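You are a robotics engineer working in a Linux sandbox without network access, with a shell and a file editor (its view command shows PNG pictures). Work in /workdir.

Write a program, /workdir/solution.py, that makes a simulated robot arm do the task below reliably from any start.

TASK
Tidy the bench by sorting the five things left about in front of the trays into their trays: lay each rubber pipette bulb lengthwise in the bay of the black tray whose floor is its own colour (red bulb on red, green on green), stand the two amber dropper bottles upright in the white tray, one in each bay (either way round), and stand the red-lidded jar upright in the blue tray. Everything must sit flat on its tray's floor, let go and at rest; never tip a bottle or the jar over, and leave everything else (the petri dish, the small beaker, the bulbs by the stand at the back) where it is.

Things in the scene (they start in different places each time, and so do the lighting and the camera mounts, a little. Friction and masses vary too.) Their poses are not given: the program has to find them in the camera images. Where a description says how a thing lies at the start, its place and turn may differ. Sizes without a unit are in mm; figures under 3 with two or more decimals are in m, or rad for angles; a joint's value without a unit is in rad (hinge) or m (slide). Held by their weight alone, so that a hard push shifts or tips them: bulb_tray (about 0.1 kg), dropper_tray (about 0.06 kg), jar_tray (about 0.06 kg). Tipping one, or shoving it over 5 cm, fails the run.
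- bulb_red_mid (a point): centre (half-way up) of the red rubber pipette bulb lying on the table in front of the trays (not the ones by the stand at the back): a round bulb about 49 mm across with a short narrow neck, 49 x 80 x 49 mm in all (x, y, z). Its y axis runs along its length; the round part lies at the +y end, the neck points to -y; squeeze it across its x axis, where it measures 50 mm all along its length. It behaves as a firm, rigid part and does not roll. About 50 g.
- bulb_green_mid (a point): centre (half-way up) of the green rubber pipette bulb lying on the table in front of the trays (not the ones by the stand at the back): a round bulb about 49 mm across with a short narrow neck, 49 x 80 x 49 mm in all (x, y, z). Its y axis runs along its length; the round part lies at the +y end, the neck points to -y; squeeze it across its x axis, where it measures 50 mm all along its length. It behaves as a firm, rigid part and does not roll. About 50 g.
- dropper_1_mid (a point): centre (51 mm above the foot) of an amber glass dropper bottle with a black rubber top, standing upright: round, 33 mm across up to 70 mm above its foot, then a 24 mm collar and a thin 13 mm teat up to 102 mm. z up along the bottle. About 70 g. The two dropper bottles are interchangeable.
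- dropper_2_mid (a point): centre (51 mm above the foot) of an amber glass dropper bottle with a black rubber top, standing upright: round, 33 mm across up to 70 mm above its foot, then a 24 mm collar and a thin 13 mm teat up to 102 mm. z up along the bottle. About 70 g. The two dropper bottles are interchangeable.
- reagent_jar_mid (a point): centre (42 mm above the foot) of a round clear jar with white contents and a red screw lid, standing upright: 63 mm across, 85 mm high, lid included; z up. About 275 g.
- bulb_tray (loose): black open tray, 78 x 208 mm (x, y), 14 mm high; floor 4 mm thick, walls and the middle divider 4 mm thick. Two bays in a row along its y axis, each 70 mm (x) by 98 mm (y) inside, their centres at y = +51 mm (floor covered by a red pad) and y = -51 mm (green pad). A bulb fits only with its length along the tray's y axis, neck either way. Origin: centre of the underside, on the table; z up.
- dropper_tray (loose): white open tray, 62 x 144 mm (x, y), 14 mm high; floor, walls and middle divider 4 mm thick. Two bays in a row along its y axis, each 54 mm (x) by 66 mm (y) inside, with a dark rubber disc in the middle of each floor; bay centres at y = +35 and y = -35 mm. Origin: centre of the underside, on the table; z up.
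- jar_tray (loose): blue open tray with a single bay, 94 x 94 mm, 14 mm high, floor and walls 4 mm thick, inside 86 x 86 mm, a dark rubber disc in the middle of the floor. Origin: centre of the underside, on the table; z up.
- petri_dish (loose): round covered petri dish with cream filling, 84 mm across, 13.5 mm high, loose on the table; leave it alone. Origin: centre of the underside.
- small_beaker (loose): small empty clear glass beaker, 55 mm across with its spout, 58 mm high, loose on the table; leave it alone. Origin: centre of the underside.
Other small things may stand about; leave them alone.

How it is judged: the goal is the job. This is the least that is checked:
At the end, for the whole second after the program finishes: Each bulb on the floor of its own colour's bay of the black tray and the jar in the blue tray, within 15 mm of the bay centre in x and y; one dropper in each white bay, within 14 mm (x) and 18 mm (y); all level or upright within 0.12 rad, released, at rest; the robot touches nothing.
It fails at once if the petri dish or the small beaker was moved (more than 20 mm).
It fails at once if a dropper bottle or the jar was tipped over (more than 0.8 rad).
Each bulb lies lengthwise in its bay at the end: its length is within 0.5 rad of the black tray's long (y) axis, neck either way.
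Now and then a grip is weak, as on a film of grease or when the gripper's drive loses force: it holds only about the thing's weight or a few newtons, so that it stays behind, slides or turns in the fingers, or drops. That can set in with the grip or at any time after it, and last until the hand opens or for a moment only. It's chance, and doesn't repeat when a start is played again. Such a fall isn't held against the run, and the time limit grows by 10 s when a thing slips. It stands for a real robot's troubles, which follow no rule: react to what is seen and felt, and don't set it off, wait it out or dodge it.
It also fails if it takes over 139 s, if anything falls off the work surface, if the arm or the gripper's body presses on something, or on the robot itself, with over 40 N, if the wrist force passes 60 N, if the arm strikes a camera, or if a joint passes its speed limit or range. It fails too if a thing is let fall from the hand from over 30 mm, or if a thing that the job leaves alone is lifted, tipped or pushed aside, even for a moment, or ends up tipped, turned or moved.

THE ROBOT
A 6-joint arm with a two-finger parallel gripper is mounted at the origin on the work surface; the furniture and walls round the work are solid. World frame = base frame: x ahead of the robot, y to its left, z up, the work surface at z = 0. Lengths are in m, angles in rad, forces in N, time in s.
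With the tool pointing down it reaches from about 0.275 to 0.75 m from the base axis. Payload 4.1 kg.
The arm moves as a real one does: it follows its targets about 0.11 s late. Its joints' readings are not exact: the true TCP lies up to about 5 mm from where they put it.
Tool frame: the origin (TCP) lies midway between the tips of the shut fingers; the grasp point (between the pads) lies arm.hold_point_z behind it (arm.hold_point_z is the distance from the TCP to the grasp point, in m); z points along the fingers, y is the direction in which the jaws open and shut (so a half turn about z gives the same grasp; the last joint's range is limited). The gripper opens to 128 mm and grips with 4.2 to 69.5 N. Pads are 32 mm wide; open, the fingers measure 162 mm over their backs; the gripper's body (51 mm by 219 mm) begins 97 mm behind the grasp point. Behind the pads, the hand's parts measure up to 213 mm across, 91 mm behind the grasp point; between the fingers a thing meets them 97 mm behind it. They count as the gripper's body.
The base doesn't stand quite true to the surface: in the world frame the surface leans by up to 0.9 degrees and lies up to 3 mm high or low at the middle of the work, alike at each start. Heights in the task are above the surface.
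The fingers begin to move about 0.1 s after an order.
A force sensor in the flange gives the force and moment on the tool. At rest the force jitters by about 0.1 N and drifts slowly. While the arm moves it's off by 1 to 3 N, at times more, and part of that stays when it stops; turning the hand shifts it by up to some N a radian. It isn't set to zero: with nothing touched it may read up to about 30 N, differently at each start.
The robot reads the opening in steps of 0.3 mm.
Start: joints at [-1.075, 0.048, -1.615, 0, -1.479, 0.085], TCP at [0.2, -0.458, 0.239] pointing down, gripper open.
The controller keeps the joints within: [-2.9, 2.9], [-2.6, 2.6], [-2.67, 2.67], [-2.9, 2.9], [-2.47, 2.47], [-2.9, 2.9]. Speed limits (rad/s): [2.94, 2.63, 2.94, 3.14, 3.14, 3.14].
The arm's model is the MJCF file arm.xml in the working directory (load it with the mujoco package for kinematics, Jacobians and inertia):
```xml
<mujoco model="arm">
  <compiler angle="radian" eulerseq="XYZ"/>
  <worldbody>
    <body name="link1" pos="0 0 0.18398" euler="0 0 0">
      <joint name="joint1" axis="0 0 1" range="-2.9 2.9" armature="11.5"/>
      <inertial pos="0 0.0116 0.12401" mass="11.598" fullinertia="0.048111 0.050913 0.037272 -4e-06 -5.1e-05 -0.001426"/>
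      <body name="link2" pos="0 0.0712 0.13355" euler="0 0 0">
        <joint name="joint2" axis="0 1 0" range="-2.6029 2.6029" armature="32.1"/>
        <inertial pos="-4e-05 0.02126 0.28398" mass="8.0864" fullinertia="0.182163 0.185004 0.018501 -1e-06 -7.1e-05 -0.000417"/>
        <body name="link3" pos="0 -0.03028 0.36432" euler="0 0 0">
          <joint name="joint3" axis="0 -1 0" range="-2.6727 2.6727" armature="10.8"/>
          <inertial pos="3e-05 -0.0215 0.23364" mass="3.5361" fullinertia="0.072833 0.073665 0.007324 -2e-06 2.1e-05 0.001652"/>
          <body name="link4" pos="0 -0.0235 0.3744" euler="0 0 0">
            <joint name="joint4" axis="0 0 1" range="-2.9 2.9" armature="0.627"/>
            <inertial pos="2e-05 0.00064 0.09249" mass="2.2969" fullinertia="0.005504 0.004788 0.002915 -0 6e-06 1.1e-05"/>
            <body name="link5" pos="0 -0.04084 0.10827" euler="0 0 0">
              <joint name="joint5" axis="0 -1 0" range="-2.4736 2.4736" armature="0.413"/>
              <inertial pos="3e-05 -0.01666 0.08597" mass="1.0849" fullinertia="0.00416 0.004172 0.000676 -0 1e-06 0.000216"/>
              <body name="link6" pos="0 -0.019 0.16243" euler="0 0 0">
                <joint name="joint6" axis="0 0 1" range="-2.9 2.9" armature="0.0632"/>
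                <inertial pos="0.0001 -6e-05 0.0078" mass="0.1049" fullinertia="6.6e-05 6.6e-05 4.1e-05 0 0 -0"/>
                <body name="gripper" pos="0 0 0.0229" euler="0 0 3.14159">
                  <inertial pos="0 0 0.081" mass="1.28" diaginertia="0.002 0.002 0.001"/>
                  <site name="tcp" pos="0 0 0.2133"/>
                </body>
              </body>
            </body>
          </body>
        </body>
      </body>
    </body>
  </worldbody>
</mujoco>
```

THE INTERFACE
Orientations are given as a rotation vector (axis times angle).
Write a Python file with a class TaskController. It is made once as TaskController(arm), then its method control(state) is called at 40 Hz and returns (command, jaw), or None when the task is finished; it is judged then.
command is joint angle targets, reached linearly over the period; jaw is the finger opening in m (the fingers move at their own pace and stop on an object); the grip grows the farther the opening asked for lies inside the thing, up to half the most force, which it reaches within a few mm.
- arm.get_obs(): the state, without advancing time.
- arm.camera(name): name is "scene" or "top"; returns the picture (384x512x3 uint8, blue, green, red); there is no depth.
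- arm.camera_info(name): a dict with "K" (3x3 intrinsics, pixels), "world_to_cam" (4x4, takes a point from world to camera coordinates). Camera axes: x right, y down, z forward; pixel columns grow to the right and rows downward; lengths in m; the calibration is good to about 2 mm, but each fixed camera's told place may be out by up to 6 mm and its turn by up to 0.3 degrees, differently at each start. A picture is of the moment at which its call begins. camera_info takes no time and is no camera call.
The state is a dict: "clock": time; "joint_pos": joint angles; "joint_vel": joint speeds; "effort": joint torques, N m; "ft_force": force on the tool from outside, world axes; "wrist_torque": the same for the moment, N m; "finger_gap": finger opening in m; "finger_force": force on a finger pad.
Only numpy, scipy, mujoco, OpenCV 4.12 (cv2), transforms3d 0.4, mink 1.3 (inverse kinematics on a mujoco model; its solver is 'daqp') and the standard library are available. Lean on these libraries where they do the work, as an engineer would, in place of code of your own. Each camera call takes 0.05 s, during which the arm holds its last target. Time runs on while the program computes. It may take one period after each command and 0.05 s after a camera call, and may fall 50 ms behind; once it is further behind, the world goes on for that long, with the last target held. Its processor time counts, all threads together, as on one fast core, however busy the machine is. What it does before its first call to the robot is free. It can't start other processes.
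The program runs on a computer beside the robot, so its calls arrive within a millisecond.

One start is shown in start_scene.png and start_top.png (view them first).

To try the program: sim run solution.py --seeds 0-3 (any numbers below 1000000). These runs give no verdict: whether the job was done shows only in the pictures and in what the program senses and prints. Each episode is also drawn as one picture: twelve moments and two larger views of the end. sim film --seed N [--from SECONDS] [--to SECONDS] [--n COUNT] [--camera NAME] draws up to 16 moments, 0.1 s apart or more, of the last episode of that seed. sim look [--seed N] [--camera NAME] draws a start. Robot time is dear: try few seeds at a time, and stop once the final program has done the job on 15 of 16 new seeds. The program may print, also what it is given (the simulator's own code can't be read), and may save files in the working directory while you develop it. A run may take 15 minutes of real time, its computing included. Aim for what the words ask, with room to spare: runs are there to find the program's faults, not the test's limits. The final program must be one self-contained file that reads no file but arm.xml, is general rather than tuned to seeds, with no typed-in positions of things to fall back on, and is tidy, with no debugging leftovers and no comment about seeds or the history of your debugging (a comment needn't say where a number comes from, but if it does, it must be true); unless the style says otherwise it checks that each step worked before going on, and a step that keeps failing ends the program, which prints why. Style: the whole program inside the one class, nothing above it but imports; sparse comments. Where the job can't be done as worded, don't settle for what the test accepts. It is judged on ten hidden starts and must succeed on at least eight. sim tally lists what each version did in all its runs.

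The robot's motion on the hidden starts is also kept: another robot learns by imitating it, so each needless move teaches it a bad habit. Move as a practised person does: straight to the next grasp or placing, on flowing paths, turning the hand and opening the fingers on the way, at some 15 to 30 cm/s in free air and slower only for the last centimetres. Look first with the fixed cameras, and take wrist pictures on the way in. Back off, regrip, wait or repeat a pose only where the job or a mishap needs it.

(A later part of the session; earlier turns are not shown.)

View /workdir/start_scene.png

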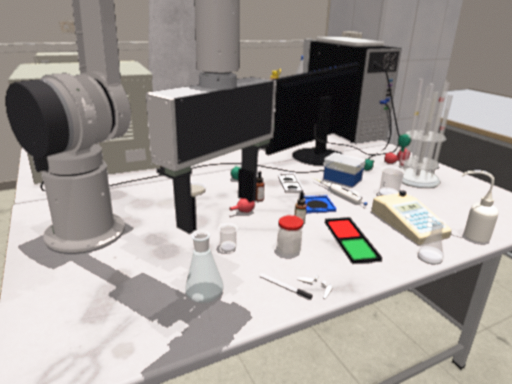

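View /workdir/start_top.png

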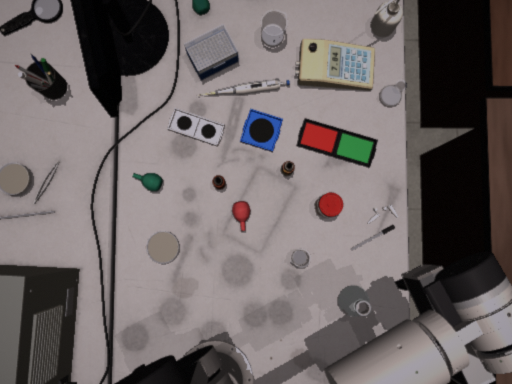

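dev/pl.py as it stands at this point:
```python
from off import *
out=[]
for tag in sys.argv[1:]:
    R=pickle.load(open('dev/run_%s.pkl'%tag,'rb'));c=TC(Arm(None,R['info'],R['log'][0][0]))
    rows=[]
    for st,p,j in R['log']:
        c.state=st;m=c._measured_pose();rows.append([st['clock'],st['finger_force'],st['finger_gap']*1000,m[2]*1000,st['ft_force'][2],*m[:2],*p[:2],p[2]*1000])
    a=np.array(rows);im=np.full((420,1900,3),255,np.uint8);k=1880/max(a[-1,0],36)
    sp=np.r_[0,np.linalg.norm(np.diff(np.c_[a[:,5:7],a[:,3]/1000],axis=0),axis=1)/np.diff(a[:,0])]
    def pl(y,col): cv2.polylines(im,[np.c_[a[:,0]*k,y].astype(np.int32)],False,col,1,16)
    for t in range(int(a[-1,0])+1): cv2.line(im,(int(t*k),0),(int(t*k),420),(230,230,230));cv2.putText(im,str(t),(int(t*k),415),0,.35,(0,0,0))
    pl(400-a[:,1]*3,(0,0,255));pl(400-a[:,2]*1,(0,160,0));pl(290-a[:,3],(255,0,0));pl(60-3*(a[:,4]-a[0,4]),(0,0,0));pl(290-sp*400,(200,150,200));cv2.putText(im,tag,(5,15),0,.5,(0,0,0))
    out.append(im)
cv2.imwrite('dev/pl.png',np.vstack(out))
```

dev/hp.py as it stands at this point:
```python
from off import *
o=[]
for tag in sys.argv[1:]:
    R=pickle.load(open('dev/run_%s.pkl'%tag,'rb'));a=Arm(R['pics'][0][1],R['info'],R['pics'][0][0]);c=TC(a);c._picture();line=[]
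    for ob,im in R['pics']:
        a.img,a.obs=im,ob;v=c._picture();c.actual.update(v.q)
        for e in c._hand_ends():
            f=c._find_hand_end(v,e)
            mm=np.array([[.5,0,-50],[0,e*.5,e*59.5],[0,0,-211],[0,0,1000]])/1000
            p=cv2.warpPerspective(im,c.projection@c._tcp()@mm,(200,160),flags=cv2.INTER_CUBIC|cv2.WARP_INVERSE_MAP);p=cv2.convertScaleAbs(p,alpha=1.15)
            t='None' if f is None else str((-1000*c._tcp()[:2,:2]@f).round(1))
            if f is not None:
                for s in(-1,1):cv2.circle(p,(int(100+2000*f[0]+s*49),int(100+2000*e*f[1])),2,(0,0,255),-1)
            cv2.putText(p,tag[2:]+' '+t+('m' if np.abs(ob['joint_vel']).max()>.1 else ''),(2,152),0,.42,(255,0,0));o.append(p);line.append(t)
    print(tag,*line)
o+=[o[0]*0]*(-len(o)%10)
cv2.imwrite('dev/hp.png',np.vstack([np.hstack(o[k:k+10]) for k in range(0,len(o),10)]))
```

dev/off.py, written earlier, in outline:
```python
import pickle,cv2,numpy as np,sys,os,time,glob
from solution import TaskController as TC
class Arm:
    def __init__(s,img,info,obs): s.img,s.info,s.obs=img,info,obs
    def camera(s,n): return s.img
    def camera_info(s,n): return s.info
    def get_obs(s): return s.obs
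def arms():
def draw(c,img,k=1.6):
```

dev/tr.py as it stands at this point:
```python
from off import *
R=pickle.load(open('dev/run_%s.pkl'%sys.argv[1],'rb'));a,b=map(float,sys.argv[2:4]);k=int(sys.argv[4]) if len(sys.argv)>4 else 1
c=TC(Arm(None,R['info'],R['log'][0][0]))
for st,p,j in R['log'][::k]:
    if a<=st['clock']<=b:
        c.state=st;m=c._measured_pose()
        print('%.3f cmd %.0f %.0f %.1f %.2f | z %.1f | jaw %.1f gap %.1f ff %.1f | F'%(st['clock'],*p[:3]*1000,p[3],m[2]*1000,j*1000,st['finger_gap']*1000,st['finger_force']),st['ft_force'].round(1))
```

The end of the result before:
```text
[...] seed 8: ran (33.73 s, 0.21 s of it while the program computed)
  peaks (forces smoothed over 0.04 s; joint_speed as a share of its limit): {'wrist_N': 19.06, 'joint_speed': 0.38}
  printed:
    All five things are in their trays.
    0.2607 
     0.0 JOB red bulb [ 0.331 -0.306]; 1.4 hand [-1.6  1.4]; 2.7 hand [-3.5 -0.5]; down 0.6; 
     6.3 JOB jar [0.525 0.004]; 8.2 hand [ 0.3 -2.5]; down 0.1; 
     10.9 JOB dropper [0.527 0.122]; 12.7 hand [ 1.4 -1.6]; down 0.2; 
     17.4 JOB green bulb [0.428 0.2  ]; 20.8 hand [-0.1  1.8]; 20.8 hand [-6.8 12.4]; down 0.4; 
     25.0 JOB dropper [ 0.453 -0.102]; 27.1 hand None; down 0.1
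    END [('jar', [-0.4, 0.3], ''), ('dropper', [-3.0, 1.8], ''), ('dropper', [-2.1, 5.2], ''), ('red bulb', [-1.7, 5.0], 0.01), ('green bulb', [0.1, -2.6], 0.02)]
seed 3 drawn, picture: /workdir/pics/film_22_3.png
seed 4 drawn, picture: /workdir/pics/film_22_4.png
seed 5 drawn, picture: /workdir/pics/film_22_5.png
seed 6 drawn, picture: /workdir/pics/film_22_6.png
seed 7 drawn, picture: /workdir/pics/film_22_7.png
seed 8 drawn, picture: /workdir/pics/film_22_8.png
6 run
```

```bash
cd /workdir; python dev/pl.py 0.3056 0.2826 0.3522 0.2670;  python dev/hp.py 0.3265 0.3056 0.2826 0.3522 0.2670 0.2607 >/dev/null; python dev/tr.py 0.2670 10.9 11.8; python dev/tr.py 0.3522 20.5 21.7 2
cat > dev/fin.py <<'E'
from off import *
o=[]
for tag in sys.argv[1:]:
    R=pickle.load(open('dev/run_%s.pkl'%tag,'rb'))
    o.append(np.hstack([cv2.resize(R['pics'][-1][1][85:205,130:420],(580,240),interpolation=2),cv2.resize(R['scene'][155:275,210:420],(420,240),interpolation=2)]));cv2.putText(o[-1],tag,(5,230),0,.6,(0,255,255))
o+=[o[0]*0]*(len(o)%2)
cv2.imwrite('dev/fin.png',np.vstack([np.hstack(o[k:k+2]) for k in range(0,len(o),2)]))
E
python dev/fin.py 0.3265 0.3056 0.2826 0.3522 0.2670 0.2607
```

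View /workdir/dev/pl.png

View /workdir/dev/fin.png

View /workdir/dev/hp.png

```text
10.900 cmd 671 -203 57.8 0.01 | z 68.5 | jaw 48.8 gap 49.2 ff 15.7 | F [ 3.4 -7.7  0.9]
10.925 cmd 671 -203 55.1 0.01 | z 66.7 | jaw 48.8 gap 49.2 ff 15.3 | F [ 3.9 -7.3  0.7]
10.950 cmd 671 -203 52.4 0.01 | z 64.5 | jaw 48.8 gap 49.2 ff 15.2 | F [ 2.9 -7.8 -0.6]
10.975 cmd 671 -203 49.7 0.01 | z 62.1 | jaw 48.8 gap 49.2 ff 15.2 | F [ 3.3 -7.  -0.4]
11.000 cmd 671 -203 46.9 0.01 | z 59.6 | jaw 48.8 gap 49.2 ff 15.2 | F [ 4.  -5.8 -0.3]
11.025 cmd 671 -203 44.2 0.01 | z 56.9 | jaw 48.8 gap 49.2 ff 15.2 | F [ 3.9 -5.3  0.4]
11.050 cmd 671 -203 41.6 0.01 | z 54.3 | jaw 48.8 gap 49.2 ff 15.2 | F [ 1.9 -5.8  0.1]
11.075 cmd 671 -203 39.1 0.01 | z 51.6 | jaw 48.8 gap 49.2 ff 15.2 | F [ 2.7 -5.9 -0.1]
11.100 cmd 671 -203 36.7 0.01 | z 49.1 | jaw 48.8 gap 49.2 ff 15.2 | F [ 1.6 -5.9 -1.3]
11.125 cmd 671 -203 34.5 0.01 | z 46.6 | jaw 48.8 gap 49.2 ff 15.2 | F [ 1.1 -5.7 -1. ]
11.150 cmd 671 -203 32.6 0.01 | z 44.1 | jaw 48.8 gap 49.2 ff 15.2 | F [ 0.9 -6.  -0.7]
11.175 cmd 671 -203 30.9 0.01 | z 41.8 | jaw 48.8 gap 49.2 ff 15.2 | F [ 1.4 -5.4  0.1]
11.200 cmd 671 -203 29.6 0.01 | z 39.6 | jaw 48.8 gap 49.2 ff 15.2 | F [ 0.5 -5.8  0.9]
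11.225 cmd 671 -203 28.5 0.01 | z 37.5 | jaw 48.8 gap 49.2 ff 15.2 | F [ 0.3 -6.2 -0.1]
11.250 cmd 671 -203 27.7 0.01 | z 35.5 | jaw 48.8 gap 49.2 ff 15.2 | F [ 0.6 -6.5  0.5]
11.275 cmd 671 -203 27.1 0.01 | z 33.6 | jaw 48.8 gap 49.2 ff 15.2 | F [ 1.9 -6.4  0.6]
11.300 cmd 671 -203 26.7 0.01 | z 31.9 | jaw 48.8 gap 49.2 ff 15.2 | F [ 1.4 -6.3 -0.1]
11.325 cmd 671 -203 26.5 0.01 | z 30.3 | jaw 48.8 gap 49.2 ff 15.2 | F [ 2.  -7.1 -0.3]
11.350 cmd 671 -203 29.0 0.01 | z 29.0 | jaw 68.0 gap 49.2 ff 15.6 | F [ 0.1 -9.1 10.6]
11.375 cmd 671 -203 29.0 0.01 | z 28.4 | jaw 68.0 gap 49.2 ff 24.1 | F [-8.8 -4.9 39.2]
11.400 cmd 671 -203 29.0 0.01 | z 28.1 | jaw 68.0 gap 49.2 ff 20.6 | F [-4.9 -3.1 37.8]
11.425 cmd 671 -203 29.0 0.01 | z 28.2 | jaw 68.0 gap 49.2 ff 19.3 | F [-2.4 -5.5 17.2]
11.450 cmd 671 -203 29.0 0.01 | z 28.3 | jaw 68.0 gap 49.2 ff 18.9 | F [ 2.1 -6.7 -0.7]
11.475 cmd 671 -203 29.0 0.01 | z 28.6 | jaw 68.0 gap 50.7 ff 0.0 | F [ 3.2 -6.9  1.5]
11.500 cmd 671 -203 29.0 0.01 | z 28.6 | jaw 68.0 gap 53.8 ff 0.0 | F [ 3.1 -6.6  0.5]
11.525 cmd 671 -203 29.0 0.01 | z 28.7 | jaw 68.0 gap 57.9 ff 0.0 | F [ 2.5 -6.7  0.3]
11.550 cmd 671 -203 29.1 0.01 | z 28.7 | jaw 68.0 gap 62.0 ff 0.0 | F [ 2.6 -7.1  0.9]
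11.575 cmd 671 -203 29.2 0.01 | z 28.8 | jaw 68.0 gap 64.3 ff 0.0 | F [ 2.5 -6.8  0.2]
11.600 cmd 671 -203 29.4 0.01 | z 28.8 | jaw 68.0 gap 65.8 ff 0.0 | F [ 2.8 -7.2  1. ]
11.625 cmd 671 -203 30.0 0.01 | z 28.8 | jaw 68.0 gap 66.8 ff 0.0 | F [ 2.9 -7.1  0.8]
11.650 cmd 671 -203 31.0 0.01 | z 28.9 | jaw 68.0 gap 67.3 ff 0.0 | F [ 2.7 -6.8  0.6]
11.675 cmd 671 -203 32.4 0.01 | z 28.9 | jaw 68.0 gap 67.6 ff 0.0 | F [ 2.8 -7.1  0.6]
11.700 cmd 671 -203 34.4 0.01 | z 28.9 | jaw 68.0 gap 67.8 ff 0.0 | F [ 2.9 -6.9  0.7]
11.725 cmd 671 -203 37.1 0.01 | z 29.1 | jaw 68.0 gap 67.8 ff 0.0 | F [ 2.4 -7.3 -0.1]
11.750 cmd 671 -203 40.3 0.01 | z 29.4 | jaw 68.0 gap 67.8 ff 0.0 | F [ 2.3 -7.2  0.2]
11.775 cmd 671 -203 44.2 0.01 | z 30.0 | jaw 68.0 gap 67.8 ff 0.0 | F [ 2.1 -6.5 -1. ]
11.800 cmd 671 -203 48.5 0.01 | z 31.0 | jaw 68.0 gap 68.1 ff 0.0 | F [ 1.5 -7.1 -1.1]
20.542 cmd 486 149 18.0 1.36 | z 19.6 | jaw 44.0 gap 49.2 ff 34.7 | F [-6.5  7.7  1.3]
20.592 cmd 486 149 18.1 1.36 | z 19.6 | jaw 44.0 gap 49.2 ff 34.7 | F [-6.4  8.1  1.7]
20.642 cmd 486 149 18.7 1.36 | z 19.6 | jaw 44.0 gap 49.2 ff 34.7 | F [-6.7  7.8  1.4]
20.692 cmd 486 149 20.5 1.36 | z 19.6 | jaw 44.0 gap 49.2 ff 34.7 | F [-6.4  7.6  1.4]
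20.742 cmd 486 149 23.9 1.36 | z 19.7 | jaw 44.0 gap 49.2 ff 26.0 | F [-5.8  7.6  0.2]
20.792 cmd 486 149 29.2 1.36 | z 20.2 | jaw 44.0 gap 49.2 ff 4.6 | F [-6.1  8.  -0.2]
20.842 cmd 486 149 35.9 1.36 | z 21.7 | jaw 44.0 gap 49.2 ff 1.8 | F [-6.5  7.3  0.4]
20.892 cmd 486 149 43.5 1.36 | z 25.1 | jaw 44.0 gap 49.2 ff 1.7 | F [-6.6  7.8  0. ]
20.942 cmd 487 149 51.3 1.36 | z 30.6 | jaw 44.0 gap 49.2 ff 1.6 | F [-5.5  8.2 -0.4]
20.992 cmd 487 148 59.1 1.36 | z 38.0 | jaw 44.0 gap 49.2 ff 1.6 | F [-7.4  7.9  0.2]
21.042 cmd 488 146 67.0 1.35 | z 46.7 | jaw 44.0 gap 49.2 ff 1.6 | F [-6.8  5.6 -0. ]
21.092 cmd 489 144 70.7 1.35 | z 55.9 | jaw 68.0 gap 46.1 ff 0.0 | F [-4.7  7.5  2.9]
21.142 cmd 489 144 72.1 1.35 | z 64.8 | jaw 68.0 gap 44.8 ff 0.0 | F [-7.7  7.9  1.4]
21.192 cmd 489 144 72.6 1.35 | z 72.0 | jaw 68.0 gap 45.8 ff 0.0 | F [-6.2  7.1  1.3]
21.242 cmd 489 144 72.6 1.35 | z 76.3 | jaw 68.0 gap 53.0 ff 0.0 | F [-5.   8.8  2.5]
21.292 cmd 489 144 72.6 1.35 | z 77.4 | jaw 68.0 gap 61.7 ff 0.0 | F [-5.1  8.3  1.8]
21.342 cmd 489 144 72.9 1.35 | z 76.3 | jaw 68.0 gap 65.8 ff 0.0 | F [-5.8  8.2  2.1]
21.392 cmd 489 144 74.4 1.35 | z 74.4 | jaw 68.0 gap 67.3 ff 0.0 | F [-5.   8.7  1.4]
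21.442 cmd 489 144 77.8 1.35 | z 72.5 | jaw 68.0 gap 67.8 ff 0.0 | F [-5.3  7.9  1.2]
21.492 cmd 489 144 83.6 1.35 | z 71.8 | jaw 68.0 gap 67.8 ff 0.0 | F [-6.1  8.2  0.3]
21.542 cmd 489 144 91.7 1.35 | z 72.7 | jaw 68.0 gap 67.8 ff 0.0 | F [-6.1  7.9 -0.5]
21.592 cmd 489 144 101.2 1.35 | z 76.2 | jaw 68.0 gap 68.1 ff 0.0 | F [-5.9  7.2 -0.6]
21.642 cmd 488 144 111.3 1.35 | z 82.7 | jaw 68.0 gap 68.1 ff 0.0 | F [-6.2  7.7 -0.4]
21.692 cmd 485 143 120.9 1.35 | z 92.0 | jaw 68.0 gap 68.1 ff 0.0 | F [-5.7  9.2  1.2]
```

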